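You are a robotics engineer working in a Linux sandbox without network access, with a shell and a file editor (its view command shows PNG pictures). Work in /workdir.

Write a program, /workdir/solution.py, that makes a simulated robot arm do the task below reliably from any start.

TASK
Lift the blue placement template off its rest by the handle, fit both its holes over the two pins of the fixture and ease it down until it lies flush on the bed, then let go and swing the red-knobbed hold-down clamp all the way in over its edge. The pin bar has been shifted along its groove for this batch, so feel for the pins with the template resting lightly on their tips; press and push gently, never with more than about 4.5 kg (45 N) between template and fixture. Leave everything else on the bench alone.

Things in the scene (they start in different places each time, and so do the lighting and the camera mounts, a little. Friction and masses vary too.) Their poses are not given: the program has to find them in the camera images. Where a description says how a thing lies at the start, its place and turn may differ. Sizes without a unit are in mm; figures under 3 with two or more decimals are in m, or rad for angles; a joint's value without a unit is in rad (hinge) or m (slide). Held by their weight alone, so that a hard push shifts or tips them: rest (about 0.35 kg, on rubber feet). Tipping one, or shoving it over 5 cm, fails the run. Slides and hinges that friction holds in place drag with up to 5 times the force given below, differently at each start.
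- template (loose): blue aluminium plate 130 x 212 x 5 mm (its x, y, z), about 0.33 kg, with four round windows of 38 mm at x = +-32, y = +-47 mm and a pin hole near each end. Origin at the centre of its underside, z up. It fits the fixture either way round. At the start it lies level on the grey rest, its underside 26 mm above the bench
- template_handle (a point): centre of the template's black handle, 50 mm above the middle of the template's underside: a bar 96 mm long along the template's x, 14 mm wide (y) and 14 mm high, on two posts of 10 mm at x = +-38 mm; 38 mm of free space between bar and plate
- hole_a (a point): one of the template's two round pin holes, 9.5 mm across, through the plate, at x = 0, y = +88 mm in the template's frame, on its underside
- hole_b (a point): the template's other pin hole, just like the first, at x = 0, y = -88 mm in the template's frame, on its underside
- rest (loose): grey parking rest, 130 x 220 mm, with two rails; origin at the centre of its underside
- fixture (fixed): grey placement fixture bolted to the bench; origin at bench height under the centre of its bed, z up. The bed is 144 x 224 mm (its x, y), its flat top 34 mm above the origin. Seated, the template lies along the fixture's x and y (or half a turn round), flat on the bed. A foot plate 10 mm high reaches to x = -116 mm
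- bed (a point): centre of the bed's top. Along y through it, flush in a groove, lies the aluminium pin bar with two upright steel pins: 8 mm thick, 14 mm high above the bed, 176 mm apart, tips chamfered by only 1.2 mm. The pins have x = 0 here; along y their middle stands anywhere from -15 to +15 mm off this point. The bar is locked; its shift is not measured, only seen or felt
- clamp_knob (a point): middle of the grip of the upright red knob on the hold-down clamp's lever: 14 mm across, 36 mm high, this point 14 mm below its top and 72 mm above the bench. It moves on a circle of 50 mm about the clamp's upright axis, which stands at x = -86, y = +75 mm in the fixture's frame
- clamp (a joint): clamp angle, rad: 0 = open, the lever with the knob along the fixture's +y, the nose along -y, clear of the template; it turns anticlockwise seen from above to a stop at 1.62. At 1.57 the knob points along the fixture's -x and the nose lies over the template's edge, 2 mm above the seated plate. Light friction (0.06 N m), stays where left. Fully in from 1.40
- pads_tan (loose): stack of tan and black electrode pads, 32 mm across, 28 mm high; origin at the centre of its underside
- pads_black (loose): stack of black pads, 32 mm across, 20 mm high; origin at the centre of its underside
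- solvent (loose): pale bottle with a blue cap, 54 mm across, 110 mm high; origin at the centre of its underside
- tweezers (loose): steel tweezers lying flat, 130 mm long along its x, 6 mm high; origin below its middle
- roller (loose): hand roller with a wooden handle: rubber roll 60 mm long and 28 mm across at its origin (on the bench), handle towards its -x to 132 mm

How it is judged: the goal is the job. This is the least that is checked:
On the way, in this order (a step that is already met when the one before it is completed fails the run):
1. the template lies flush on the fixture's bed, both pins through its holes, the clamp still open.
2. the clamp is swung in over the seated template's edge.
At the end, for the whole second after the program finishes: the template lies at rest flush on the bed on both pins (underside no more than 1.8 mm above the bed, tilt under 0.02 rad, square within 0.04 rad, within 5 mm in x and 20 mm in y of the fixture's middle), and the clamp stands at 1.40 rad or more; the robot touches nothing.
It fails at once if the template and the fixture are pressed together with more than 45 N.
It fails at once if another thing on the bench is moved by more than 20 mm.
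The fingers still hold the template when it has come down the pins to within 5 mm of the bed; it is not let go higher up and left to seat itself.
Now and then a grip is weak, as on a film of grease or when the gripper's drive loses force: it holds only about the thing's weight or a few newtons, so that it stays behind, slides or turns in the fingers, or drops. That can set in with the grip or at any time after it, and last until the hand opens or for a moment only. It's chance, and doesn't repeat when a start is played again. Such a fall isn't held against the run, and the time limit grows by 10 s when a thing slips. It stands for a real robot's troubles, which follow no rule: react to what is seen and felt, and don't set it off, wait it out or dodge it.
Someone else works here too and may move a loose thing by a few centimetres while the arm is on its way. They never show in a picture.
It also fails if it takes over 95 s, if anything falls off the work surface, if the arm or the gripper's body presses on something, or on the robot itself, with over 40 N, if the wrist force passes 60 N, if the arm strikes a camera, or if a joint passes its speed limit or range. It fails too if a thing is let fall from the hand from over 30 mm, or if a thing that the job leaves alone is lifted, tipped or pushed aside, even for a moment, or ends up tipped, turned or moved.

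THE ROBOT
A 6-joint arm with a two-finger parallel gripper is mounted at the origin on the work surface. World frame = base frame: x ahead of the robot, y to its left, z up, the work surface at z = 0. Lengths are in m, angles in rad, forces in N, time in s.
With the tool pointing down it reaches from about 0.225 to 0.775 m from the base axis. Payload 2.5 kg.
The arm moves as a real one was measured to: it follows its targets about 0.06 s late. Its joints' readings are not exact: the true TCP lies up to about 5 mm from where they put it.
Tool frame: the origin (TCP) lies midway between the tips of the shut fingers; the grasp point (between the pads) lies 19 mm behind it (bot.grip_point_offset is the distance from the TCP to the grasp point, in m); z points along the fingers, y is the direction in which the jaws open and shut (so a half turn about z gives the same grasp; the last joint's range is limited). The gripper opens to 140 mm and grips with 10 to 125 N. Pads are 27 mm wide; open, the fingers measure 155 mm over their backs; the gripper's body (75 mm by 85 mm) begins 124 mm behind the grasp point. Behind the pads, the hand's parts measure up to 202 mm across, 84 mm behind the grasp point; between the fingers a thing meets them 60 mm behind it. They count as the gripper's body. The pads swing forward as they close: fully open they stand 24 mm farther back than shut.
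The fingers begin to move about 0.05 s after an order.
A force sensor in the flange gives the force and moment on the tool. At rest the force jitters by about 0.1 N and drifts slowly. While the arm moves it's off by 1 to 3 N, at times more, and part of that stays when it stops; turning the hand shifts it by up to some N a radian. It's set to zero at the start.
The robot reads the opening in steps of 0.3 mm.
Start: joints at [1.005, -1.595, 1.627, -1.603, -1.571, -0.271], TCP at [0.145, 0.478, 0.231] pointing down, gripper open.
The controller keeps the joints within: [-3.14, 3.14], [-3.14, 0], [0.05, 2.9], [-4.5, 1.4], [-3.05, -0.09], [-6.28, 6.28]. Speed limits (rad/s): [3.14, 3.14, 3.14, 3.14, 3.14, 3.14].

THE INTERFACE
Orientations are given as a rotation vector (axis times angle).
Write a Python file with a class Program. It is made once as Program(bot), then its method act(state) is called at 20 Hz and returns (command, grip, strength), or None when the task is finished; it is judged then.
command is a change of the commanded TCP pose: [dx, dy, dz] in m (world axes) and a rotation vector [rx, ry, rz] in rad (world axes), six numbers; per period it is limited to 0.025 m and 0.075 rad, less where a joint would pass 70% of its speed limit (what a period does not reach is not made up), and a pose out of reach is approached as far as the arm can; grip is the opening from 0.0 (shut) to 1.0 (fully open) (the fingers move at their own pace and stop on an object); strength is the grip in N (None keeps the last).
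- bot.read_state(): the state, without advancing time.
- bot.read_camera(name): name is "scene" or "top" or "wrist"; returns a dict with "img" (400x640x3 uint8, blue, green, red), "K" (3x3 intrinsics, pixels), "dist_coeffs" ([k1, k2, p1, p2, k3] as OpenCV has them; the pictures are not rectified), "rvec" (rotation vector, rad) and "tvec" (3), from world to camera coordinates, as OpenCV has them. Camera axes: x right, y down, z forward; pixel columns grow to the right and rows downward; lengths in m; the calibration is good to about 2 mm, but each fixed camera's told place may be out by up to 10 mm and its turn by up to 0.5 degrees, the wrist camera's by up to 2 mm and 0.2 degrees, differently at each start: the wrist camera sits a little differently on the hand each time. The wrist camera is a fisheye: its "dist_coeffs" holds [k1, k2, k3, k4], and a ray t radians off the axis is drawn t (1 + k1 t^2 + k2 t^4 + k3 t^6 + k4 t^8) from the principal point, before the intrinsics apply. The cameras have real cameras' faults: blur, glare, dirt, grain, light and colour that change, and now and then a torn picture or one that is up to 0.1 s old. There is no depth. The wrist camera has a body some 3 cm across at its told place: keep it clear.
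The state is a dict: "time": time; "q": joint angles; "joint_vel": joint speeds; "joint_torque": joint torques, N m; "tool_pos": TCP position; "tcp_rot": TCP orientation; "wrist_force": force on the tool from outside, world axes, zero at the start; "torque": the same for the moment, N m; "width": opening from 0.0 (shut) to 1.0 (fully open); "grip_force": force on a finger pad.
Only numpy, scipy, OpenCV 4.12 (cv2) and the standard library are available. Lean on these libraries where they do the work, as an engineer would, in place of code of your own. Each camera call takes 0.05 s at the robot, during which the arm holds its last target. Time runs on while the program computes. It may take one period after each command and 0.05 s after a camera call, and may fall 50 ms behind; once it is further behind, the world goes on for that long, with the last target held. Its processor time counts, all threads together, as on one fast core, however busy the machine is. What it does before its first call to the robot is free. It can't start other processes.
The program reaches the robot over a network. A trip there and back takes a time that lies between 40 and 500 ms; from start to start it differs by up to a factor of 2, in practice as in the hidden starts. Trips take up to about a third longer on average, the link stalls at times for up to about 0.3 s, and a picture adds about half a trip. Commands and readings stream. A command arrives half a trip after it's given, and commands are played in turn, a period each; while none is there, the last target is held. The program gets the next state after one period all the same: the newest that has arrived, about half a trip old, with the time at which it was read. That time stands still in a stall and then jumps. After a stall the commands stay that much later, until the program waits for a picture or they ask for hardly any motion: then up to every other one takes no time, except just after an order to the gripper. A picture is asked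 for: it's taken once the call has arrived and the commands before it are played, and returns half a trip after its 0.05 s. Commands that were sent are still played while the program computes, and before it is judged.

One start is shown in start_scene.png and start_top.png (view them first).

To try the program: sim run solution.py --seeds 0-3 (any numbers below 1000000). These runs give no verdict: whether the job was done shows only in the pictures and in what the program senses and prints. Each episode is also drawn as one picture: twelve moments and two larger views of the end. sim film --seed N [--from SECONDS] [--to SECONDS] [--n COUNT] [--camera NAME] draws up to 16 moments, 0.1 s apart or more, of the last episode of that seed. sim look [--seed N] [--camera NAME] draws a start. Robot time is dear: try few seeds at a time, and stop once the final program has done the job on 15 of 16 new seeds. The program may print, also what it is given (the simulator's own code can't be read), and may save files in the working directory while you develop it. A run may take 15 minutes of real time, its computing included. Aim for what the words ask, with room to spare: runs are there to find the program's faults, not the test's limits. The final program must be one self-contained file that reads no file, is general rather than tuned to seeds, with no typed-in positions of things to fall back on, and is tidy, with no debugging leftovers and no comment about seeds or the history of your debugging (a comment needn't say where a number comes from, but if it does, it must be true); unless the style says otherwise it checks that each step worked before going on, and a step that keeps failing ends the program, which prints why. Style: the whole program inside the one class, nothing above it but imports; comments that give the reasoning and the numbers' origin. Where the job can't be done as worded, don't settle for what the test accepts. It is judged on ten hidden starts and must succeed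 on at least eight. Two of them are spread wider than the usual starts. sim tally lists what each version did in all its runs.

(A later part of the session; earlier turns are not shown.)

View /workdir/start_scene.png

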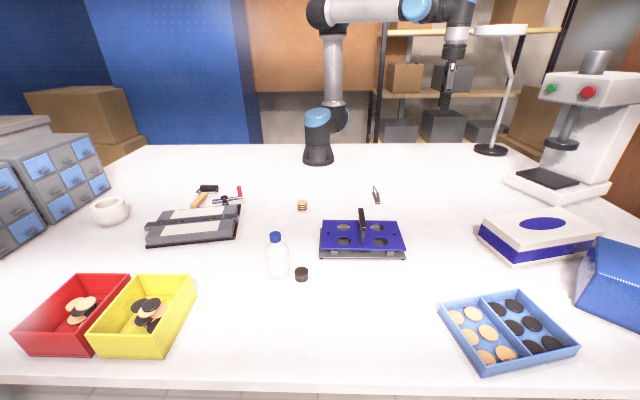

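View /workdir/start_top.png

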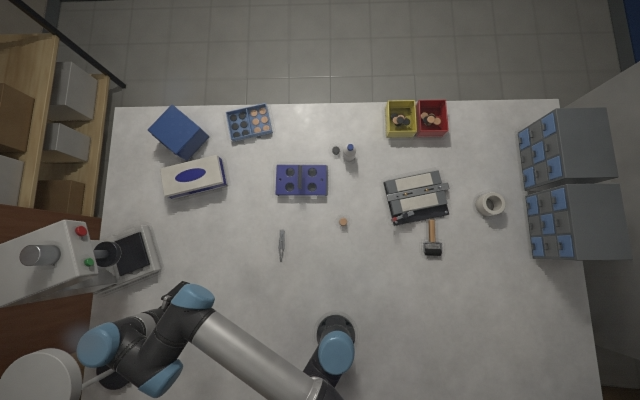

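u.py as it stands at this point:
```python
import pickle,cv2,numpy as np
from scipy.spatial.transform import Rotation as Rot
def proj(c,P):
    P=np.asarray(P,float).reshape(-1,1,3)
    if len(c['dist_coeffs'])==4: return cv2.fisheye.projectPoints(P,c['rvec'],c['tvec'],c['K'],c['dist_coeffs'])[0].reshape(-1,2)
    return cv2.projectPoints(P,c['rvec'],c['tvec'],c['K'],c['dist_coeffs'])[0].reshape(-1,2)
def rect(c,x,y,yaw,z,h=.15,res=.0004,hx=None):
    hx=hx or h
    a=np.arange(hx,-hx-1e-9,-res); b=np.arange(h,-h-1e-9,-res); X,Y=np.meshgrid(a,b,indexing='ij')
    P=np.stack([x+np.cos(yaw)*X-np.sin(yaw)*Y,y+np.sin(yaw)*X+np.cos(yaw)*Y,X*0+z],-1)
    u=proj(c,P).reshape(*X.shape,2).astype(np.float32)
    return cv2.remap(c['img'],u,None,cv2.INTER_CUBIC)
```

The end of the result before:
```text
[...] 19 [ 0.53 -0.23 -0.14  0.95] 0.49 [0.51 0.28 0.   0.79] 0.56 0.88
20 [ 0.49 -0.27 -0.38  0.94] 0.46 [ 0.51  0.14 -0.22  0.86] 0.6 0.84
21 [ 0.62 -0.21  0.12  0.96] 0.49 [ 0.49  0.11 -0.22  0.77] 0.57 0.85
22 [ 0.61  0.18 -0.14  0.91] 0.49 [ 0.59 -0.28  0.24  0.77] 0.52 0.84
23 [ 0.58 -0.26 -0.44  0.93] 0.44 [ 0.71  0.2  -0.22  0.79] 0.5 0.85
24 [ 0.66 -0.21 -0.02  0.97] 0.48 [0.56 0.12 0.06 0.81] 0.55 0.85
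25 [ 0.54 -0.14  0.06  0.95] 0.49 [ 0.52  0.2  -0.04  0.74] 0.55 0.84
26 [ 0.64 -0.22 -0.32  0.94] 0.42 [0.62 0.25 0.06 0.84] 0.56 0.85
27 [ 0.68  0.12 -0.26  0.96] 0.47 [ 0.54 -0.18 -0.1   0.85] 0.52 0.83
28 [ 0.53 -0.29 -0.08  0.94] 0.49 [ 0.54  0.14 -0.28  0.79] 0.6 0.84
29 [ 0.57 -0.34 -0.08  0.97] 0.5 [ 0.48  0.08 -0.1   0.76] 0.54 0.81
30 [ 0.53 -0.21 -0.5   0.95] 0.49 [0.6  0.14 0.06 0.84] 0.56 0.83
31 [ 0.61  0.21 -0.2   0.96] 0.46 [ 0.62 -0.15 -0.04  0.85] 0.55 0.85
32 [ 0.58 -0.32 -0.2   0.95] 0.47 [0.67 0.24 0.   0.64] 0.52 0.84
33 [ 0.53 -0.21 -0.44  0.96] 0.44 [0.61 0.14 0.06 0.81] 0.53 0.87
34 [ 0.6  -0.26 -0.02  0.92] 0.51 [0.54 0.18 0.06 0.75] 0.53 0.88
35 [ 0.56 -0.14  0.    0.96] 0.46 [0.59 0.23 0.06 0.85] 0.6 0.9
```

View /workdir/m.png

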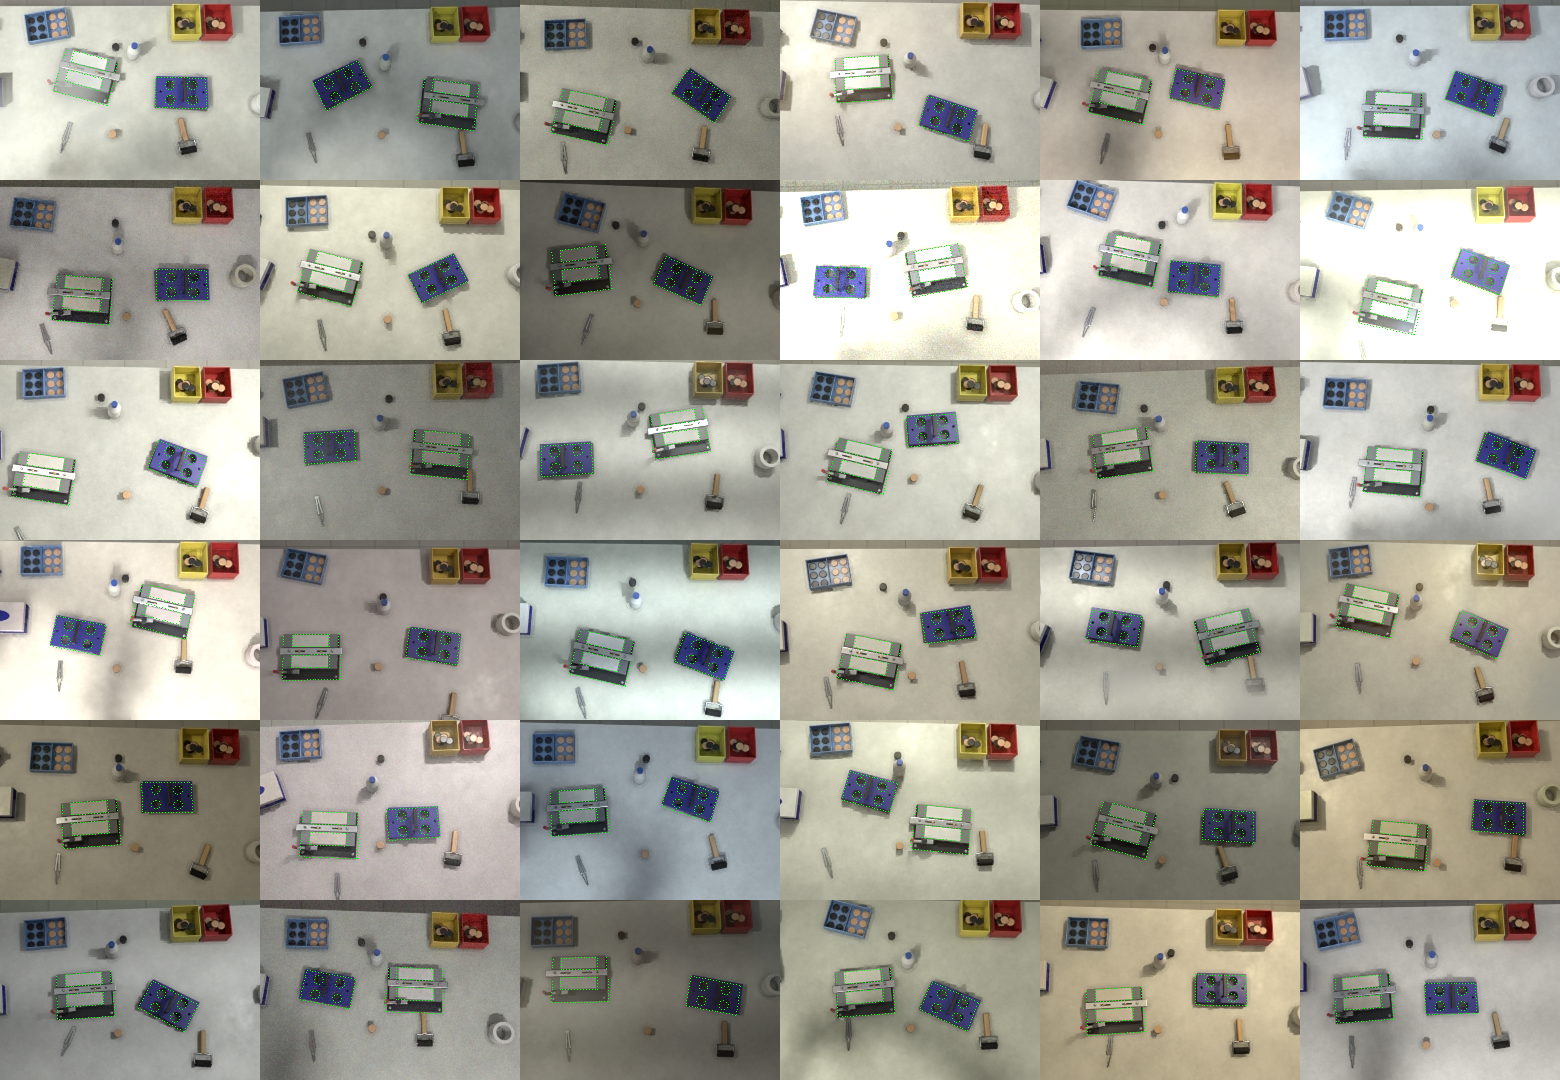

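```bash
cd /workdir; cat > vis.py <<'E'
import cv2
import numpy as np
from scipy.ndimage import gaussian_filter1d
from scipy.optimize import least_squares
from scipy.spatial.transform import Rotation as Rot


class Vis:
    STEP, RIDGE = 0, 1

    @staticmethod
    def line(a, b, z, kind=0, on_bar=0, spacing=4.0):
        a, b = np.array(a, float), np.array(b, float)
        length = np.linalg.norm(b - a)
        n = max(1, round(length / spacing))
        along = (b - a) / length
        xy = a + np.outer((np.arange(n) + 0.5) / n, b - a)
        return np.c_[xy / 1000, np.tile([z / 1000, -along[1], along[0], 0, kind, on_bar], (n, 1))]

    @classmethod
    def outline(cls, corners, z, **kw):
        return np.vstack([cls.line(a, b, z, **kw) for a, b in zip(corners, corners[1:])])

    @staticmethod
    def circle(x, y, z, radius):
        a = np.linspace(0, 2 * np.pi, 28, endpoint=False)
        out = np.c_[np.cos(a), np.sin(a), 0 * a]
        return np.c_[([x, y, z] + radius * out) / 1000, out, 0 * a, 0 * a]

    def models(self):
        plate = [(-65, -106), (65, -106), (65, 106), (-65, 106), (-65, -106)]
        self.template_edges = np.vstack(
            [self.outline(plate, 5)] + [self.circle(x, y, 5, 19) for x in (-32, 32) for y in (-47, 47)])
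        half = np.vstack([
            self.outline([(19, -76), (68.5, -76), (68.5, 76), (19, 76)], 34),
            self.line((19, 112), (70, 112), 34), self.line((70, -112), (19, -112), 34)])
        bed = np.vstack([half, half * [-1, -1, 1, -1, -1, 1, 1, 1]])
        foot = self.outline([(-76, -118), (-116, -118), (-116, 118), (-76, 118)], 10)
        self.fixture_outline = np.vstack([bed, foot])
        grooves = [self.line((x, -108), (x, 108), 34, kind=1) for x in (-15.3, 15.3)]
        self.bed_edges = np.vstack([bed[np.abs(bed[:, 4]) > 0.5]] + grooves)

    @staticmethod
    def project(cam, points):
        lens = cv2.fisheye if len(cam["dist_coeffs"]) == 4 else cv2
        local = Rot.from_rotvec(cam["rvec"]).apply(points.reshape(-1, 3)) + cam["tvec"]
        local[:, 2] = np.maximum(local[:, 2], 1e-3)
        px = lens.projectPoints(local[:, None], np.zeros(3), np.zeros(3), cam["K"], cam["dist_coeffs"])[0]
        return px.reshape(*points.shape[:-1], 2)

    @staticmethod
    def sample(field, px):
        return cv2.remap(field, px.astype(np.float32), None, cv2.INTER_LINEAR, borderMode=cv2.BORDER_REPLICATE)

    @staticmethod
    def blueness(cam):
        f = cam["img"].astype(np.float32)
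        return (f[..., 0] - np.maximum(f[..., 1], f[..., 2])) / (f[..., 0] + 20)

    @staticmethod
    def brightness(cam):
        return cv2.cvtColor(cam["img"], cv2.COLOR_BGR2GRAY).astype(np.float32) / 255

    def fit(self, cam, field, edges, pos, rot, slack, reaches, floor):
        pos0, rot0, x = np.array(pos), rot, np.zeros(7)
        def place(x):
            return pos0 + x[:3], Rot.from_rotvec(x[3:6]) * rot0
        for reach in reaches:
            pos, rot = place(x)
            pts = rot.apply(edges[:, :3]) + pos
            px = self.project(cam, pts)
            along = self.project(cam, pts + 1e-3 * rot.apply(np.cross(edges[:, 3:6], [0, 0, 1]))) - px
            across = self.project(cam, pts + 1e-3 * rot.apply(edges[:, 3:6])) - px
            along /= np.linalg.norm(along, axis=1, keepdims=True)
            across -= along * np.sum(across * along, 1, keepdims=True)
            across /= np.linalg.norm(across, axis=1, keepdims=True)
            s = np.arange(-reach - 2, reach + 2.01, 0.25)
            grid = px[:, None] + s[:, None] * across[:, None]
            profile = np.mean([self.sample(field, grid + k * along[:, None]) for k in (-1, 0, 1)], 0)
            ridge = edges[:, 6] == 1
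            resp = np.where(ridge[:, None], 16 * gaussian_filter1d(profile, 2.8, order=2, mode="nearest"),
                            4 * gaussian_filter1d(profile, 2.8, order=1, mode="nearest"))
            k = 8 + resp[:, 8:-8].argmax(1)
            lo, peak, hi = (resp[np.arange(len(k)), k + j] for j in (-1, 0, 1))
            ok = (peak > floor) & (peak > lo) & (peak > hi)
            offset = s[k] + 0.125 * (hi - lo) / np.maximum(2 * peak - lo - hi, 1e-9)
            seen = px + offset[:, None] * across
            def miss(x):
                pos, rot = place(x)
                return np.sum((self.project(cam, rot.apply(edges[:, :3]) + pos) - seen) * across, 1) + x[6] * ~ridge
            scale = reach / 6
            def cost(x):
                e = miss(x)[ok]
                return np.r_[e / np.sqrt(1 + (e / scale) ** 2) / 0.4, x / np.r_[slack, 0.5]]
            x = least_squares(cost, x, x_scale=np.r_[[1e-3] * 3, [1e-2] * 3, 1], method="lm", ftol=1e-4).x
        self.dbg = (seen, ok, miss(x), x)
        return *place(x), np.mean(ok & (np.abs(miss(x)) < 0.7))
E
cat > t1.py <<'E'
from u import *; from vis import *; import time
np.set_printoptions(precision=4,suppress=True)
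v=Vis();v.models();D,L=pickle.load(open('d/ex1.pkl','rb'))
for d in D[1:5]:
    c=d[1];t=time.process_time()
    p,r,q=v.fit(c,v.brightness(c),v.bed_edges,[.672,.128,0],Rot.from_euler('z',-.24),[.05,.05,.01,.003,.003,.2],(6,3,2),.01)
    print(p,r.as_rotvec(),q,v.dbg[3][6],time.process_time()-t)
for d in D[5:]:
  for nm,f in (('n',v.blueness),('lin',lambda c:(c['img'][...,0].astype(np.float32)-c['img'][...,1:].mean(2,dtype=np.float32))/255)):
    c=d[1];t=time.process_time()
    p,r,q=v.fit(c,f(c),v.template_edges,[.58,-.27,.026],Rot.from_euler('z',-.02),[.05,.05,.01,.1,.1,.2],(6,3,2),.02)
    print(nm,p,r.as_rotvec(),q,v.dbg[3][6],time.process_time()-t)
E
python3 t1.py
```

```text
[ 0.6751  0.1269 -0.0006] [-0.0003  0.0003 -0.2425] 0.8942307692307693 0.07149274758068537 0.01559886399999999
[ 0.6746  0.1277 -0.0011] [-0.0003 -0.     -0.2411] 0.8990384615384616 0.04142979409024041 0.011960386000000045
[ 0.6749  0.1279 -0.0003] [-0.0004  0.0008 -0.2445] 0.8894230769230769 0.12191340011726089 0.01433535099999994
[ 0.6746  0.128  -0.0007] [-0.0004 -0.0006 -0.2411] 0.8509615384615384 0.14447712329773235 0.013724735000000043
n [ 0.5766 -0.2683  0.0238] [-0.0228 -0.0146 -0.0248] 0.875886524822695 -0.22629672176125099 0.019959552000000103
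lin [ 0.5768 -0.268   0.025 ] [-0.0261 -0.0071 -0.0249] 0.8794326241134752 -0.10064439736453651 0.01943850299999994
n [ 0.5772 -0.2679  0.0248] [-0.0189  0.0044 -0.0323] 0.7943262411347518 -0.19424411288192753 0.02391224099999989
lin [ 0.5771 -0.2677  0.0253] [-0.0212 -0.0029 -0.0291] 0.8262411347517731 -0.14250876586727504 0.01986452300000008
```

```bash
cd /workdir; cat > ex2b.py <<'E'

import pickle,time,os
class Program(Vis):
    def __init__(s,bot):
        s.models(); s.bot=bot; s.g=s.run(); s.D=[]; s.st=bot.read_state(); s.p=s.st['tool_pos'].copy(); s.R=Rot.from_rotvec(s.st['tcp_rot']); s.grip=1.; s.log=[]; s.tag=''
        s.k=len([f for f in os.listdir('d') if f.startswith('ex2_')]); s.force=[15,30,60,30,20,20][s.k]
    def search(s,c,f,M,cx,cy,half,z,angles,res=.004):
        a=np.arange(-half,half,res);X,Y=np.meshgrid(cx+a,cy+a)
        f=cv2.GaussianBlur(s.sample(f,s.project(c,np.stack([X,Y,X*0+z],-1))),(0,0),.8)
        g=np.dstack([cv2.Sobel(f,-1,1,0),cv2.Sobel(f,-1,0,1)])/8
        g/=np.sqrt((g**2).sum(2,keepdims=True)+.01**2)
        r=int(.17/res);best=(-1,)
        for th in angles:
            R=Rot.from_euler('z',th).as_matrix()[:2,:2];p=np.rint(M[:,:2]@R.T/res).astype(int)+r
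            k=np.zeros((2*r+1,2*r+1,2),np.float32);np.add.at(k,(p[:,1],p[:,0]),M[:,3:5]@R.T/len(M))
            _,m,_,(j,i)=cv2.minMaxLoc(cv2.matchTemplate(g,k,cv2.TM_CCORR))
            best=max(best,(m,X[i+r,j+r],Y[i+r,j+r],th))
        print(np.round(best,3)); return best[1:]
    def move(s,p,yaw,T,w=6):
        R=Rot.from_euler('z',yaw)*Rot.from_euler('x',np.pi)
        dp=np.array(p)-s.p; dr=(R*s.R.inv()).as_rotvec(); n=int(T*20); f=lambda t:t*t*(3-2*t)
        for i in range(n):
            k=f((i+1)/n)-f(i/n); s.p=s.p+dp*k; yield np.r_[dp*k,dr*k]
        s.R=R
        for i in range(w): yield np.zeros(6)
    def wait(s,n):
        for i in range(n): yield np.zeros(6)
    def snap(s,tag,n='wrist'):
        c=s.bot.read_camera(n); s.D.append((tag,c,s.bot.read_state())); s.tag=tag; return c
    def run(s):
        Z=lambda a:Rot.from_euler('z',a)
        c=s.snap('top','top')
        t=s.search(c,s.blueness(c),s.template_edges,.5,0,.7,.031,np.arange(-1.57,1.57,.06))
        f=s.search(c,s.brightness(c),s.fixture_outline,.5,0,.7,.034,np.arange(-3.14,3.14,.06))
        fp=np.array([f[0],f[1],0]); fy=f[2]
        yield from s.move(fp+Z(fy).apply([-.03,0,.2]),fy,2.2,0)
        yield from s.move(fp+Z(fy).apply([-.03,0,.085]),fy,.8); c=s.snap('f0')
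        f=s.search(c,s.brightness(c),s.fixture_outline,fp[0],fp[1],.22,.034,fy+np.arange(-.12,.13,.02),.002)
        fp,fr,q=s.fit(c,s.brightness(c),s.bed_edges,[f[0],f[1],0],Z(f[2]),[.05,.05,.01,.003,.003,.2],(4,3,2),.01); fy=fr.as_rotvec()[2]; print(fp,fy,q)
        s.D.append(('fix',fp,fy))
        yield from s.move(fp+Z(fy).apply([-.03,0,.08]),fy,.5); c=s.snap('f1')
        yield from s.move(fp+Z(fy).apply([-.015,0.005,.08]),fy,.5); c=s.snap('f2')
        yield from s.move(s.p+[0,0,.1],fy,.7,0); s.grip=.5
        tp=np.array([t[0],t[1],0]); ty=t[2]
        yield from s.move(tp+Z(ty).apply([-.03,0,.16]),ty,1.6); c=s.snap('t0')
        t=s.search(c,s.blueness(c),s.template_edges,tp[0],tp[1],.26,.031,ty+np.arange(-.3,.3,.04),.003)
        tp,tr,q=s.fit(c,s.blueness(c),s.template_edges,[t[0],t[1],.026],Z(t[2]),[.05,.05,.005,.003,.003,.2],(4,3,2),.02); ty=tr.as_rotvec()[2]; print(tp,ty,q)
        s.D.append(('tem',tp,ty))
        s.grip=.35
        yield from s.move(tp+[0,0,.031],ty,1); c=s.snap('t1')
        s.grip=0; yield from s.wait(25); c=s.snap('t2')
        yield from s.move(s.p+[0,0,.11],ty,1.2); c=s.snap('h0')
        yield from s.move([fp[0],fp[1],s.p[2]],fy,2,0)
        yield from s.move(fp+Z(fy).apply([[0,0,.006][s.k%3],[.0,.0,0][s.k%3],.034+.014+.031+.006])+Z(fy).apply([.006*(s.k%3!=2),0,0]),fy,1.2); c=s.snap('h1')
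        yield from s.wait(10); f0=s.st['wrist_force'][2]; s.tag='press'
        for i in range(200):
            if s.st['wrist_force'][2]-f0>10: break
            s.p=s.p+[0,0,-.00007]; yield np.r_[0,0,-.00007,0,0,0]
        yield from s.wait(10); c=s.snap('h2')
        yield from s.move(s.p+Z(fy).apply([0,.002,0]),fy,1,10)
        yield from s.move(s.p+[0,0,.005],fy,.5,10);c=s.snap('h3')
        pickle.dump((s.D,s.log),open(f'd/ex2_{s.k}.pkl','wb'))
    def act(s,st):
        s.st=st; s.log.append((st,s.p,s.tag))
        c=next(s.g,None)
        return None if c is None else (c,s.grip,s.force)
E
cat vis.py ex2b.py > ex2.py; for s in 1 2 14; do sim run ex2.py --seeds $s; done; ls d/*.pkl; python3 -c "import matplotlib"
```

```text
seed 1: ran (32.57 s, 1.15 s of it while the program computed)
  peaks (forces smoothed over 0.04 s; joint_speed as a share of its limit): {'wrist_N': 3.66, 'joint_speed': 0.48}
  printed:
    [0.975 0.62  0.172 0.41 ]
    [ 0.865  0.544 -0.276 -0.14 ]
    [ 0.768  0.548 -0.3   -0.16 ]
    [ 0.55094541 -0.30028685  0.00064997] -0.15608512394943688 1.0
    [0.97  0.627 0.155 0.43 ]
    [0.62840578 0.15569777 0.02422948] 0.4341317090801759 0.9148936170212766
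seed 1 drawn, picture: /workdir/pics/film_3_1.png
1 run
seed 2: ran (29.48 s, 1.14 s of it while the program computed)
  peaks (forces smoothed over 0.04 s; joint_speed as a share of its limit): {'wrist_N': 7.51, 'joint_speed': 0.26}
  printed:
    [ 0.973  0.592 -0.268 -0.61 ]
    [ 0.732  0.508  0.22  -0.2  ]
    [ 0.592  0.502  0.218 -0.22 ]
    [ 0.50141518  0.22004137 -0.00275264] -0.21041212371838913 0.8557692307692307
    [ 0.947  0.578 -0.273 -0.63 ]
    [ 0.57681226 -0.27404016  0.02078792] -0.6185920163166494 0.8156028368794326
seed 2 drawn, picture: /workdir/pics/film_4_2.png
1 run
seed 14: stopped at 10.09 s: the force at the wrist passed 60 N (10.09 s, 1.09 s of it while the program computed)
  peaks (forces smoothed over 0.04 s; joint_speed as a share of its limit): {'wrist_N': 69.92, 'joint_speed': 0.4}
  printed:
    [0.968 0.528 0.308 0.11 ]
    [ 0.776  0.672 -0.156  0.16 ]
    [ 0.697  0.674 -0.174  0.18 ]
    [ 0.67530679 -0.17582534 -0.00079442] 0.176671395679039 0.8846153846153846
    [0.981 0.535 0.294 0.09 ]
    [0.53463797 0.29567175 0.02351645] 0.07623423429521207 0.9609929078014184
seed 14 drawn, picture: /workdir/pics/film_5_14.png
1 run
d/a_1799213640997.pkl
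d/ex1.pkl
d/ex2_0.pkl
d/ex2_1.pkl
Traceback (most recent call last):
  File "<string>", line 1, in <module>
    import matplotlib
ModuleNotFoundError: No module named 'matplotlib'
```

View /workdir/pics/film_5_14.png

```bash
cd /workdir; python3 -c "
from u import *
np.set_printoptions(precision=2,suppress=True,linewidth=200)
I=[]
for k in (0,1):
  D,L=pickle.load(open(f'd/ex2_{k}.pkl','rb'))
  I+=[cv2.resize(d[1]['img'][110:310,195:445],None,fx=1.6,fy=1.6) for d in D if d[0] in('f0','t0','t1','t2','h0','h1','h2','h3')]
  for i,(st,p,tag) in enumerate(L):
    if i>190 and i%5==0: print(tag,round(st['time'],2),p*1e3,(st['tool_pos']-p)*1e3,st['wrist_force'],st['torque'],round(st['width']*140,1),round(st['grip_force'],1))
cv2.imwrite('m.png',np.vstack([np.hstack(I[i:i+4]) for i in range(0,16,4)]))"
```

View /workdir/m.png

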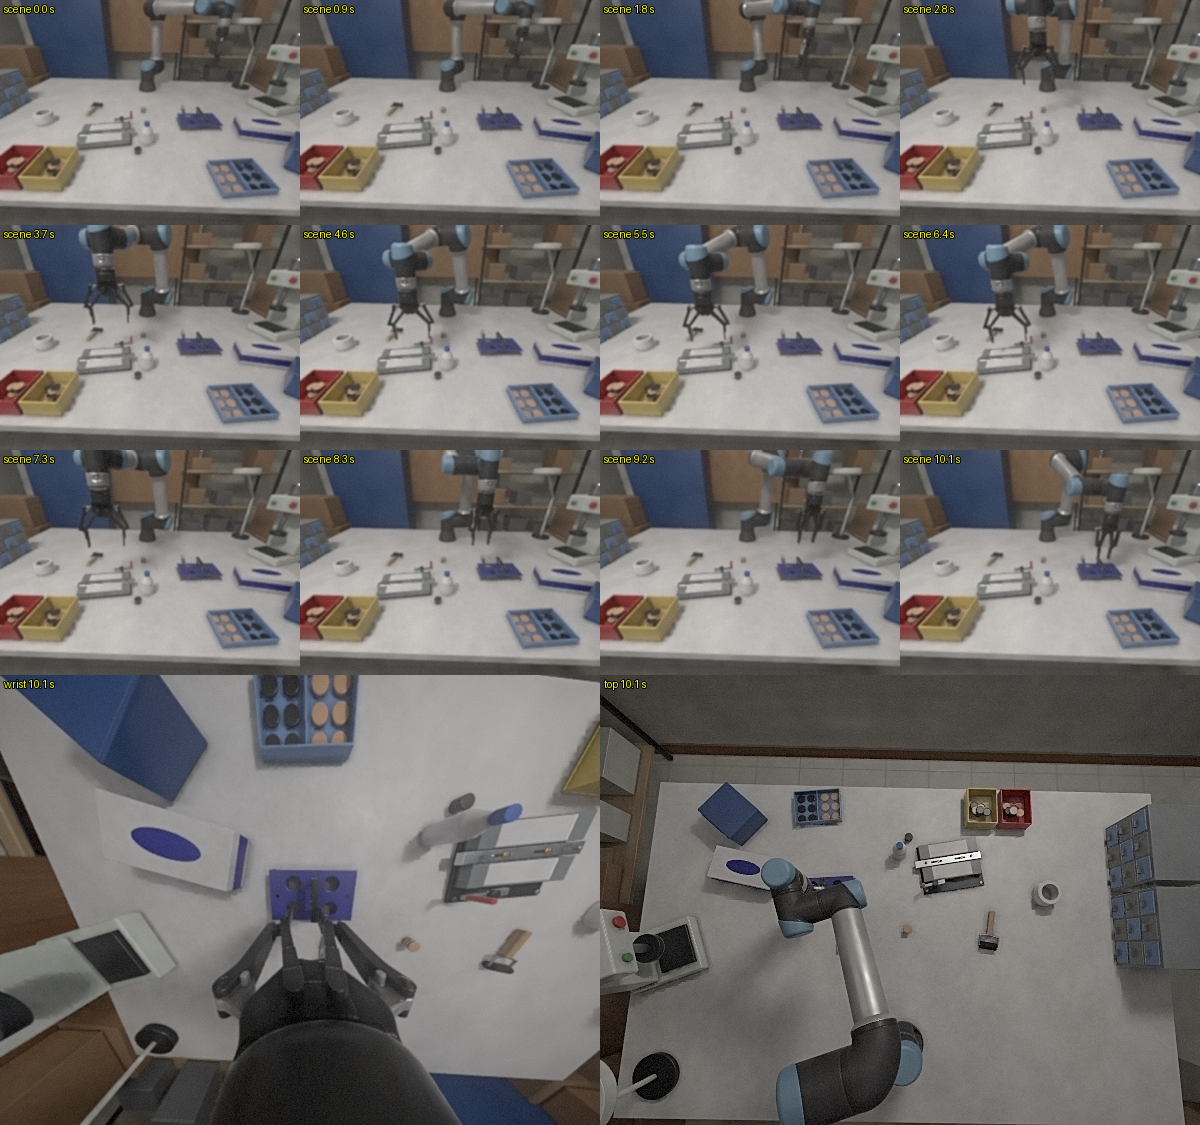

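```text
t1 11.72 [628.41 155.7   55.23] [-15.99  32.51   1.35] [-3.25  0.02  0.18] [-0.01  0.03  0.01] 0.0 0.0
t1 11.97 [628.41 155.7   55.23] [-16.    32.51   1.34] [-3.42  0.08 -0.06] [-0.02  0.03 -0.01] 0.0 0.0
t2 12.37 [628.41 155.7   63.38] [-16.13  32.49  -5.13] [-3.74 -0.65 -1.05] [-0.02  0.04  0.  ] 0.0 0.0
t2 12.62 [628.41 155.7   90.03] [-16.08  32.5  -12.51] [-2.81  0.06  0.32] [-0.02  0.02  0.01] 0.0 0.0
t2 12.87 [628.41 155.7  123.85] [-15.99  32.5  -14.29] [-2.76 -0.21 -0.78] [-0.02  0.03  0.02] 0.0 0.0
t2 13.12 [628.41 155.7  152.9 ] [-15.92  32.52 -10.6 ] [-3.5   0.45  0.52] [-0.01  0.04  0.  ] 0.0 0.0
t2 13.37 [628.41 155.7  165.23] [-15.87  32.53  -1.47] [-2.78 -0.24  0.92] [-0.02  0.03 -0.  ] 0.0 0.0
t2 13.62 [628.41 155.7  165.23] [-15.98  32.51   1.39] [-3.17 -0.04 -0.15] [-0.01  0.02  0.01] 0.0 0.0
h0 14.01 [626.24 142.93 165.23] [-14.34  42.61   1.29] [-2.48  0.24 -0.16] [ 0.13 -0.    0.01] 0.0 0.0
h0 14.26 [618.41  96.83 165.23] [-11.83  57.09   1.31] [-4.37 -0.36  1.66] [0.09 0.02 0.  ] 0.0 0.0
h0 14.51 [606.58  27.22 165.23] [-10.15  66.55   1.36] [-3.83  1.96 -1.71] [ 0.04  0.01 -0.01] 0.0 0.0
h0 14.76 [592.58 -55.21 165.23] [-9.33 71.13  1.37] [-3.3   1.16 -0.35] [0.01 0.04 0.  ] 0.0 0.0
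h0 15.01 [ 578.21 -139.78  165.23] [-9.32 70.82  1.45] [-5.12 -1.57  1.45] [-0.03  0.04 -0.02] 0.0 0.0
h0 15.26 [ 565.3  -215.8   165.23] [-10.3   65.65   1.38] [-5.39  1.49 -0.9 ] [-0.06  0.06 -0.01] 0.0 0.0
h0 15.51 [ 555.65 -272.59  165.23] [-12.05  55.54   1.33] [-5.23  1.27 -0.32] [-0.11  0.08 -0.02] 0.0 0.0
h0 15.76 [ 551.09 -299.45  165.23] [-14.66  40.53   1.31] [-5.64  1.68 -1.43] [-0.14  0.09 -0.01] 0.0 0.0
h0 16.01 [ 551.38 -300.36  159.33] [-16.31  32.39   5.99] [-6.32  0.27  0.97] [-0.02  0.06 -0.03] 0.0 0.0
h0 16.26 [ 552.82 -300.58  140.05] [-16.67  32.58  11.36] [-5.91  1.72  0.37] [-0.01  0.05 -0.03] 0.0 0.0
h0 16.51 [ 554.64 -300.87  115.58] [-16.8   32.63  12.67] [-6.89 -0.07 -0.45] [-0.02  0.04 -0.04] 0.0 0.0
h0 16.76 [ 556.21 -301.11   94.57] [-16.67  32.63  10.01] [-5.5   0.91 -0.02] [-0.01  0.04 -0.02] 0.0 0.0
h0 17.01 [ 556.87 -301.22   85.65] [-16.2   32.57   3.45] [-5.82  0.46  0.06] [-0.01  0.04 -0.02] 0.0 0.0
h0 17.26 [ 556.87 -301.22   85.65] [-16.    32.51   1.31] [-6.11  1.15  0.35] [-0.02  0.04 -0.03] 0.0 0.0
h1 17.66 [ 556.87 -301.22   85.65] [-15.99  32.52   1.35] [-6.01  1.3   0.14] [ 0.    0.04 -0.02] 0.0 0.0
h1 17.91 [ 556.87 -301.22   85.65] [-15.99  32.51   1.35] [-5.71  1.35  0.53] [-0.01  0.05 -0.02] 0.0 0.0
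press 18.16 [ 556.87 -301.22   85.37] [-15.99  32.51   1.51] [-5.8   0.89  0.51] [-0.01  0.05 -0.01] 0.0 0.0
press 18.41 [ 556.87 -301.22   85.02] [-16.    32.51   1.5 ] [-5.74  0.55  0.81] [-0.02  0.04 -0.03] 0.0 0.0
press 18.66 [ 556.87 -301.22   84.67] [-15.99  32.51   1.5 ] [-5.82  0.69  0.66] [-0.02  0.04 -0.02] 0.0 0.0
press 18.91 [ 556.87 -301.22   84.32] [-15.99  32.51   1.52] [-5.54  0.16  0.28] [-0.02  0.04 -0.04] 0.0 0.0
press 19.16 [ 556.87 -301.22   83.97] [-15.99  32.5    1.51] [-5.85 -0.07  0.4 ] [-0.03  0.05 -0.04] 0.0 0.0
press 19.41 [ 556.87 -301.22   83.62] [-15.99  32.51   1.51] [-5.18  0.12  0.31] [-0.02  0.04 -0.04] 0.0 0.0
press 19.66 [ 556.87 -301.22   83.27] [-15.99  32.51   1.51] [-5.86 -0.14  0.55] [-0.03  0.04 -0.03] 0.0 0.0
press 19.91 [ 556.87 -301.22   82.92] [-15.99  32.51   1.51] [-5.67 -0.39 -0.04] [-0.02  0.05 -0.05] 0.0 0.0
press 20.16 [ 556.87 -301.22   82.57] [-15.99  32.51   1.5 ] [-5.91  0.26 -0.  ] [-0.01  0.05 -0.05] 0.0 0.0
press 20.41 [ 556.87 -301.22   82.22] [-15.99  32.5    1.51] [-5.76  0.15 -0.35] [-0.02  0.05 -0.04] 0.0 0.0
press 20.66 [ 556.87 -301.22   81.87] [-16.    32.51   1.5 ] [-5.7  -0.7   0.01] [-0.02  0.05 -0.04] 0.0 0.0
press 20.91 [ 556.87 -301.22   81.52] [-15.99  32.51   1.5 ] [-6.09 -0.62 -0.06] [-0.02  0.06 -0.05] 0.0 0.0
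press 21.16 [ 556.87 -301.22   81.17] [-15.99  32.51   1.51] [-5.58 -0.53  0.01] [-0.01  0.05 -0.04] 0.0 0.0
press 21.41 [ 556.87 -301.22   80.82] [-15.99  32.51   1.51] [-5.48 -0.16  0.  ] [-0.02  0.04 -0.04] 0.0 0.0
press 21.66 [ 556.87 -301.22   80.47] [-16.    32.51   1.5 ] [-5.66  0.14  0.37] [-0.02  0.05 -0.04] 0.0 0.0
press 21.91 [ 556.87 -301.22   80.12] [-15.99  32.51   1.52] [-5.86  0.09  0.24] [-0.03  0.06 -0.04] 0.0 0.0
press 22.16 [ 556.87 -301.22   79.77] [-15.99  32.52   1.51] [-5.62  0.39  0.2 ] [-0.02  0.04 -0.04] 0.0 0.0
press 22.41 [ 556.87 -301.22   79.42] [-15.99  32.52   1.5 ] [-5.84  0.48  0.35] [-0.01  0.04 -0.04] 0.0 0.0
press 22.66 [ 556.87 -301.22   79.07] [-15.99  32.51   1.51] [-5.83  0.64  0.8 ] [-0.01  0.04 -0.02] 0.0 0.0
press 22.91 [ 556.87 -301.22   78.72] [-15.99  32.51   1.5 ] [-5.46  0.97  0.78] [-0.01  0.02 -0.03] 0.0 0.0
press 23.16 [ 556.87 -301.22   78.37] [-15.99  32.51   1.51] [-5.61  0.9   1.09] [-0.02  0.03 -0.03] 0.0 0.0
press 23.41 [ 556.87 -301.22   78.02] [-15.99  32.51   1.51] [-5.68  0.96  0.92] [-0.02  0.03 -0.02] 0.0 0.0
press 23.66 [ 556.87 -301.22   77.67] [-15.99  32.5    1.52] [-5.51  0.8   0.7 ] [-0.01  0.03 -0.02] 0.0 0.0
press 23.91 [ 556.87 -301.22   77.32] [-16.    32.51   1.51] [-5.35  1.15  0.49] [-0.01  0.04 -0.02] 0.0 0.0
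press 24.16 [ 556.87 -301.22   76.97] [-15.99  32.51   1.51] [-5.8   0.91  0.56] [-0.02  0.03 -0.02] 0.0 0.0
press 24.41 [ 556.87 -301.22   76.62] [-15.99  32.52   1.51] [-5.82  1.31  0.11] [-0.02  0.05 -0.04] 0.0 0.0
press 24.66 [ 556.87 -301.22   76.27] [-16.    32.51   1.51] [-5.6   1.21 -0.03] [-0.    0.04 -0.03] 0.0 0.0
press 24.91 [ 556.87 -301.22   75.92] [-16.    32.51   1.5 ] [-5.57  1.04  0.24] [-0.02  0.04 -0.03] 0.0 0.0
press 25.16 [ 556.87 -301.22   75.57] [-15.99  32.51   1.51] [-5.24  1.27  0.34] [-0.01  0.04 -0.02] 0.0 0.0
press 25.41 [ 556.87 -301.22   75.22] [-15.99  32.52   1.51] [-5.46  1.26  0.25] [-0.01  0.04 -0.01] 0.0 0.0
press 25.66 [ 556.87 -301.22   74.87] [-16.    32.52   1.51] [-5.51  1.23  0.33] [-0.    0.04 -0.02] 0.0 0.0
press 25.91 [ 556.87 -301.22   74.52] [-15.99  32.52   1.51] [-5.31  1.62  0.04] [-0.    0.05 -0.02] 0.0 0.0
press 26.16 [ 556.87 -301.22   74.17] [-15.98  32.5    1.52] [-5.39  0.93  0.  ] [-0.02  0.04 -0.  ] 0.0 0.0
press 26.41 [ 556.87 -301.22   73.82] [-15.99  32.51   1.5 ] [-5.36  0.95 -0.2 ] [-0.02  0.06 -0.04] 0.0 0.0
press 26.66 [ 556.87 -301.22   73.47] [-16.    32.51   1.51] [-5.06  0.68  0.03] [-0.01  0.04 -0.02] 0.0 0.0
press 26.91 [ 556.87 -301.22   73.12] [-15.99  32.5    1.52] [-5.32  0.52  0.15] [-0.02  0.06 -0.04] 0.0 0.0
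press 27.16 [ 556.87 -301.22   72.77] [-15.99  32.51   1.51] [-5.12  0.58 -0.29] [-0.02  0.05 -0.03] 0.0 0.0
press 27.41 [ 556.87 -301.22   72.42] [-15.99  32.51   1.51] [-5.65  0.89 -0.25] [-0.02  0.06 -0.03] 0.0 0.0
press 27.66 [ 556.87 -301.22   72.07] [-15.99  32.51   1.51] [-5.9   0.33 -0.53] [-0.    0.06 -0.03] 0.0 0.0
press 27.91 [ 556.87 -301.22   71.72] [-15.99  32.52   1.51] [-5.62  1.02 -0.23] [-0.01  0.06 -0.03] 0.0 0.0
press 28.16 [ 556.87 -301.22   71.65] [-15.99  32.51   1.35] [-5.15  0.8  -0.06] [-0.02  0.05 -0.02] 0.0 0.0
press 28.41 [ 556.87 -301.22   71.65] [-15.99  32.51   1.35] [-5.03  0.93 -0.15] [-0.01  0.04 -0.03] 0.0 0.0
h2 28.8 [ 556.9  -301.01   71.65] [-16.02  32.35   1.35] [-5.4   0.76  0.06] [-0.02  0.04 -0.03] 0.0 0.0
h2 29.05 [ 557.   -300.38   71.65] [-16.04  32.19   1.35] [-4.73  1.22 -0.54] [-0.02  0.05 -0.02] 0.0 0.0
h2 29.3 [ 557.12 -299.67   71.65] [-16.04  32.2    1.35] [-5.49  1.4  -0.41] [-0.    0.06 -0.03] 0.0 0.0
h2 29.55 [ 557.18 -299.26   71.65] [-16.01  32.38   1.35] [-5.32  1.41  0.22] [-0.01  0.04 -0.02] 0.0 0.0
h2 29.8 [ 557.18 -299.24   71.65] [-15.99  32.51   1.35] [-5.36  0.95  0.12] [-0.01  0.05 -0.02] 0.0 0.0
h2 30.05 [ 557.18 -299.24   71.65] [-15.99  32.51   1.35] [-5.55  0.88  0.23] [-0.    0.04 -0.03] 0.0 0.0
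h2 30.3 [ 557.18 -299.24   73.41] [-16.03  32.54  -0.02] [-5.42  1.3  -0.07] [-0.    0.06 -0.02] 0.0 0.0
h2 30.55 [ 557.18 -299.24   76.51] [-15.99  32.51   0.2 ] [-5.41  1.52 -0.12] [-0.01  0.05 -0.02] 0.0 0.0
h2 30.8 [ 557.18 -299.24   76.65] [-15.98  32.51   1.37] [-5.53  1.48 -0.3 ] [ 0.01  0.05 -0.02] 0.0 0.0
h2 31.05 [ 557.18 -299.24   76.65] [-15.99  32.5    1.35] [-5.63  1.53 -0.67] [-0.    0.06 -0.02] 0.0 0.0
t1 11.69 [ 576.81 -274.04   51.79] [ 0.13 -0.04  0.16] [-2.3  -1.54  1.55] [ 0.   -0.07 -0.02] 12.9 30.9
t1 11.94 [ 576.81 -274.04   51.79] [ 0.12 -0.04  0.15] [-2.17 -1.41  1.29] [-0.01 -0.09 -0.02] 12.9 30.9
t2 12.33 [ 576.81 -274.04   59.94] [-0.26  0.2  -6.73] [-1.86 -1.23 -3.74] [-0.02  0.04 -0.01] 12.9 30.3
t2 12.58 [ 576.81 -274.04   86.59] [ -0.26   0.19 -14.19] [-2.72 -1.91 -4.7 ] [ 0.   -0.01 -0.01] 12.9 30.3
t2 12.83 [ 576.81 -274.04  120.41] [ -0.15   0.12 -15.95] [-2.92  0.   -1.84] [-0.02 -0.   -0.03] 12.9 30.3
t2 13.08 [ 576.81 -274.04  149.45] [ -0.09   0.07 -12.29] [-2.52 -0.84 -2.94] [-0.01  0.01 -0.01] 12.9 30.4
t2 13.33 [ 576.81 -274.04  161.79] [-0.04  0.03 -3.15] [-2.49 -0.98 -2.98] [-0.   -0.   -0.01] 12.9 30.4
t2 13.58 [ 576.81 -274.04  161.79] [-0.13  0.1  -0.3 ] [-3.32 -1.53 -3.34] [-0.01  0.   -0.02] 12.9 30.4
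h0 13.97 [ 574.7  -260.21  161.79] [  1.45 -10.86  -0.45] [-2.58 -1.88 -3.28] [-0.24 -0.05 -0.02] 12.9 30.4
h0 14.22 [ 567.08 -210.26  161.79] [  3.89 -26.56  -0.42] [-3.61 -2.25 -3.49] [-0.2  -0.03 -0.02] 12.9 30.4
h0 14.47 [ 555.57 -134.83  161.79] [  5.54 -36.81  -0.33] [-3.16 -2.73 -2.5 ] [-0.13  0.   -0.03] 12.9 30.4
h0 14.72 [541.94 -45.51 161.79] [  6.34 -41.75  -0.26] [-2.77 -0.92 -1.77] [-0.07  0.01 -0.01] 12.9 30.3
h0 14.97 [527.95  46.12 161.79] [  6.3  -41.45  -0.23] [-5.14 -2.45 -2.79] [ 0.02 -0.   -0.05] 12.9 30.3
h0 15.22 [515.38 128.5  161.79] [  5.4  -35.86  -0.21] [-1.05 -0.32 -2.33] [ 0.1   0.01 -0.  ] 12.9 30.3
h0 15.47 [506.   190.03 161.79] [  3.66 -24.97  -0.27] [-3.9  -1.24 -1.  ] [ 0.13  0.03 -0.04] 12.9 30.3
h0 15.72 [501.55 219.13 161.79] [ 1.13 -8.74 -0.23] [-1.64 -0.   -2.63] [ 0.23  0.02 -0.02] 12.9 30.4
h0 15.97 [501.85 219.95 155.9 ] [-0.46  0.18  4.39] [-1.65 -1.16 -1.78] [-0.02  0.   -0.03] 12.9 30.4
h0 16.23 [503.27 219.64 136.62] [-0.84  0.14  9.73] [-1.92 -2.27 -2.47] [-0.   -0.01 -0.01] 12.9 30.4
h0 16.48 [505.08 219.26 112.17] [-0.99  0.15 11.04] [-1.42 -2.17 -3.31] [-0.01 -0.   -0.02] 12.9 30.4
h0 16.73 [506.62 218.93  91.17] [-0.87  0.09  8.39] [-3.09 -2.34 -3.64] [-0.   -0.02 -0.03] 12.9 30.4
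h0 16.98 [507.28 218.79  82.25] [-0.41 -0.02  1.84] [-1.34 -1.43 -3.92] [-0.   -0.03 -0.02] 12.9 30.4
h0 17.23 [507.28 218.79  82.25] [-0.21 -0.04 -0.29] [-2.12 -0.8  -3.4 ] [ 0.   -0.02 -0.02] 12.9 30.4
h1 17.62 [507.28 218.79  82.25] [-0.21 -0.04 -0.27] [-2.39 -1.11 -3.43] [-0.01 -0.03 -0.03] 12.9 30.4
h1 17.87 [507.28 218.79  82.25] [-0.21 -0.03 -0.27] [-1.76 -0.87 -3.48] [-0.01 -0.03 -0.04] 12.9 30.4
press 18.12 [507.28 218.79  81.97] [-0.2  -0.04 -0.1 ] [-1.95 -1.05 -3.27] [ 0.   -0.02 -0.02] 12.9 30.4
press 18.37 [507.28 218.79  81.62] [-0.21 -0.04 -0.11] [-2.03 -0.67 -2.41] [-0.01 -0.02 -0.03] 12.9 30.4
press 18.62 [507.28 218.79  81.27] [-0.21 -0.04 -0.11] [-2.57 -0.7  -2.95] [-0.01 -0.02 -0.02] 12.9 30.4
press 18.87 [507.28 218.79  80.92] [-0.21 -0.03 -0.11] [-1.93 -0.34 -2.64] [-0.02 -0.01 -0.03] 12.9 30.4
press 19.12 [507.28 218.79  80.57] [-0.2  -0.03 -0.1 ] [-2.37 -0.42 -2.82] [-0.01 -0.02 -0.03] 12.9 30.4
press 19.37 [507.28 218.79  80.22] [-0.2  -0.04 -0.1 ] [-2.08 -0.6  -2.87] [-0.01 -0.   -0.03] 12.9 30.4
press 19.62 [507.28 218.79  79.87] [-0.2  -0.04 -0.11] [-2.71 -0.52 -2.99] [-0.01 -0.01 -0.03] 12.9 30.4
press 19.87 [507.28 218.79  79.52] [-0.21 -0.04 -0.11] [-2.39 -0.28 -3.13] [-0.01 -0.01 -0.03] 12.9 30.4
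press 20.12 [507.28 218.79  79.17] [-0.21 -0.04 -0.11] [-2.03 -0.6  -3.18] [-0.01 -0.02 -0.03] 12.9 30.4
press 20.37 [507.28 218.79  78.82] [-0.21 -0.04 -0.11] [-2.66 -0.78 -3.66] [-0.   -0.02 -0.03] 12.9 30.4
press 20.62 [507.28 218.79  78.47] [-0.21 -0.04 -0.1 ] [-2.1  -0.84 -3.7 ] [ 0.   -0.02 -0.03] 12.9 30.4
press 20.87 [507.28 218.79  78.12] [-0.21 -0.03 -0.1 ] [-2.19 -1.48 -3.56] [ 0.   -0.02 -0.02] 12.9 30.4
press 21.12 [507.28 218.79  77.77] [-0.21 -0.04 -0.11] [-2.21 -0.6  -3.32] [-0.   -0.01 -0.03] 12.9 30.4
press 21.37 [507.28 218.79  77.42] [-0.21 -0.04 -0.11] [-2.37 -0.66 -3.71] [-0.01 -0.01 -0.04] 12.9 30.4
press 21.62 [507.28 218.79  77.07] [-0.21 -0.05 -0.11] [-2.04 -0.58 -3.26] [-0.01 -0.02 -0.03] 12.9 30.4
press 21.87 [507.28 218.79  76.72] [-0.21 -0.03 -0.1 ] [-1.85 -1.3  -3.22] [ 0.   -0.   -0.01] 12.9 30.4
press 22.12 [507.28 218.79  76.37] [-0.21 -0.04 -0.11] [-1.56 -1.5  -3.02] [ 0.   -0.02 -0.02] 12.9 30.4
press 22.37 [507.28 218.79  76.02] [-0.21 -0.03 -0.1 ] [-1.65 -1.32 -2.89] [-0.   -0.01 -0.03] 12.9 30.4
press 22.62 [507.28 218.79  75.67] [-0.21 -0.04 -0.11] [-1.84 -2.09 -3.14] [ 0.01 -0.02 -0.02] 12.9 30.4
press 22.87 [507.28 218.79  75.32] [-0.21 -0.04 -0.11] [-1.78 -1.75 -2.88] [-0.01 -0.01 -0.02] 12.9 30.4
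press 23.12 [507.28 218.79  74.97] [-0.21 -0.04 -0.11] [-2.32 -1.81 -2.48] [-0.02 -0.01 -0.02] 12.9 30.4
press 23.37 [507.28 218.79  74.62] [-0.22 -0.04 -0.11] [-2.35 -1.07 -1.78] [-0.03 -0.02 -0.03] 12.9 30.4
press 23.62 [507.28 218.79  74.27] [-0.21 -0.04 -0.11] [-2.3  -1.54 -2.19] [-0.01 -0.02 -0.03] 12.9 30.4
press 23.87 [507.28 218.79  73.92] [-0.22 -0.04 -0.11] [-2.35 -1.75 -1.81] [-0.02 -0.01 -0.02] 12.9 30.4
press 24.12 [507.28 218.79  73.57] [-0.21 -0.04 -0.11] [-2.14 -1.3  -1.86] [-0.02 -0.01 -0.02] 12.9 30.4
press 24.37 [507.28 218.79  73.22] [-0.15 -0.02 -0.01] [-2.18 -1.51  0.  ] [-0.06  0.11 -0.02] 12.9 30.6
press 24.62 [507.28 218.79  72.87] [ 0.02 -0.01  0.25] [-2.67 -1.79  3.59] [-0.12  0.33 -0.02] 12.9 31.0
press 24.87 [507.28 218.79  72.52] [0.2  0.01 0.53] [-3.44 -2.51  7.17] [-0.18  0.54 -0.02] 12.9 31.4
press 25.12 [507.28 218.79  72.52] [0.28 0.02 0.51] [-3.37 -2.44  8.13] [-0.2   0.61 -0.01] 12.9 31.5
press 25.37 [507.28 218.79  72.52] [0.29 0.03 0.51] [-3.52 -2.36  8.33] [-0.2   0.62 -0.02] 12.9 31.5
h2 25.77 [507.35 219.09  72.52] [ 0.23 -0.17  0.52] [-3.31 -2.77  8.12] [-0.29  0.62 -0.01] 12.9 31.5
h2 26.02 [507.49 219.77  72.52] [ 0.33 -0.43  0.52] [-1.92 -3.27  7.84] [-0.48  0.22  0.  ] 12.9 31.4
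h2 26.27 [507.64 220.44  72.52] [ 0.37 -0.4   0.53] [-2.34 -3.47  6.66] [-0.47  0.16 -0.  ] 12.9 31.4
h2 26.52 [507.7  220.74  72.52] [ 0.42 -0.19  0.53] [-2.35 -3.57  6.12] [-0.46  0.15 -0.02] 12.9 31.4
h2 26.77 [507.7  220.74  72.52] [ 0.43 -0.11  0.53] [-2.66 -4.11  6.51] [-0.45  0.15 -0.01] 12.9 31.4
h2 27.02 [507.7  220.74  72.52] [ 0.43 -0.11  0.53] [-2.8  -4.34  6.07] [-0.46  0.15 -0.02] 12.9 31.4
h2 27.27 [507.7  220.74  75.02] [-0.12 -0.05 -1.66] [-2.51 -2.05 -3.39] [ 0.02  0.02 -0.02] 12.9 30.4
h2 27.52 [507.7  220.74  77.52] [-0.19 -0.03 -0.94] [-1.95 -1.47 -2.93] [ 0.   -0.03 -0.02] 12.9 30.4
h2 27.77 [507.7  220.74  77.52] [-0.21 -0.04 -0.26] [-2.11 -1.71 -3.07] [-0.02 -0.01 -0.03] 12.9 30.4
h2 28.02 [507.7  220.74  77.52] [-0.21 -0.04 -0.26] [-1.98 -1.31 -2.97] [-0.01 -0.01 -0.03] 12.9 30.4
```

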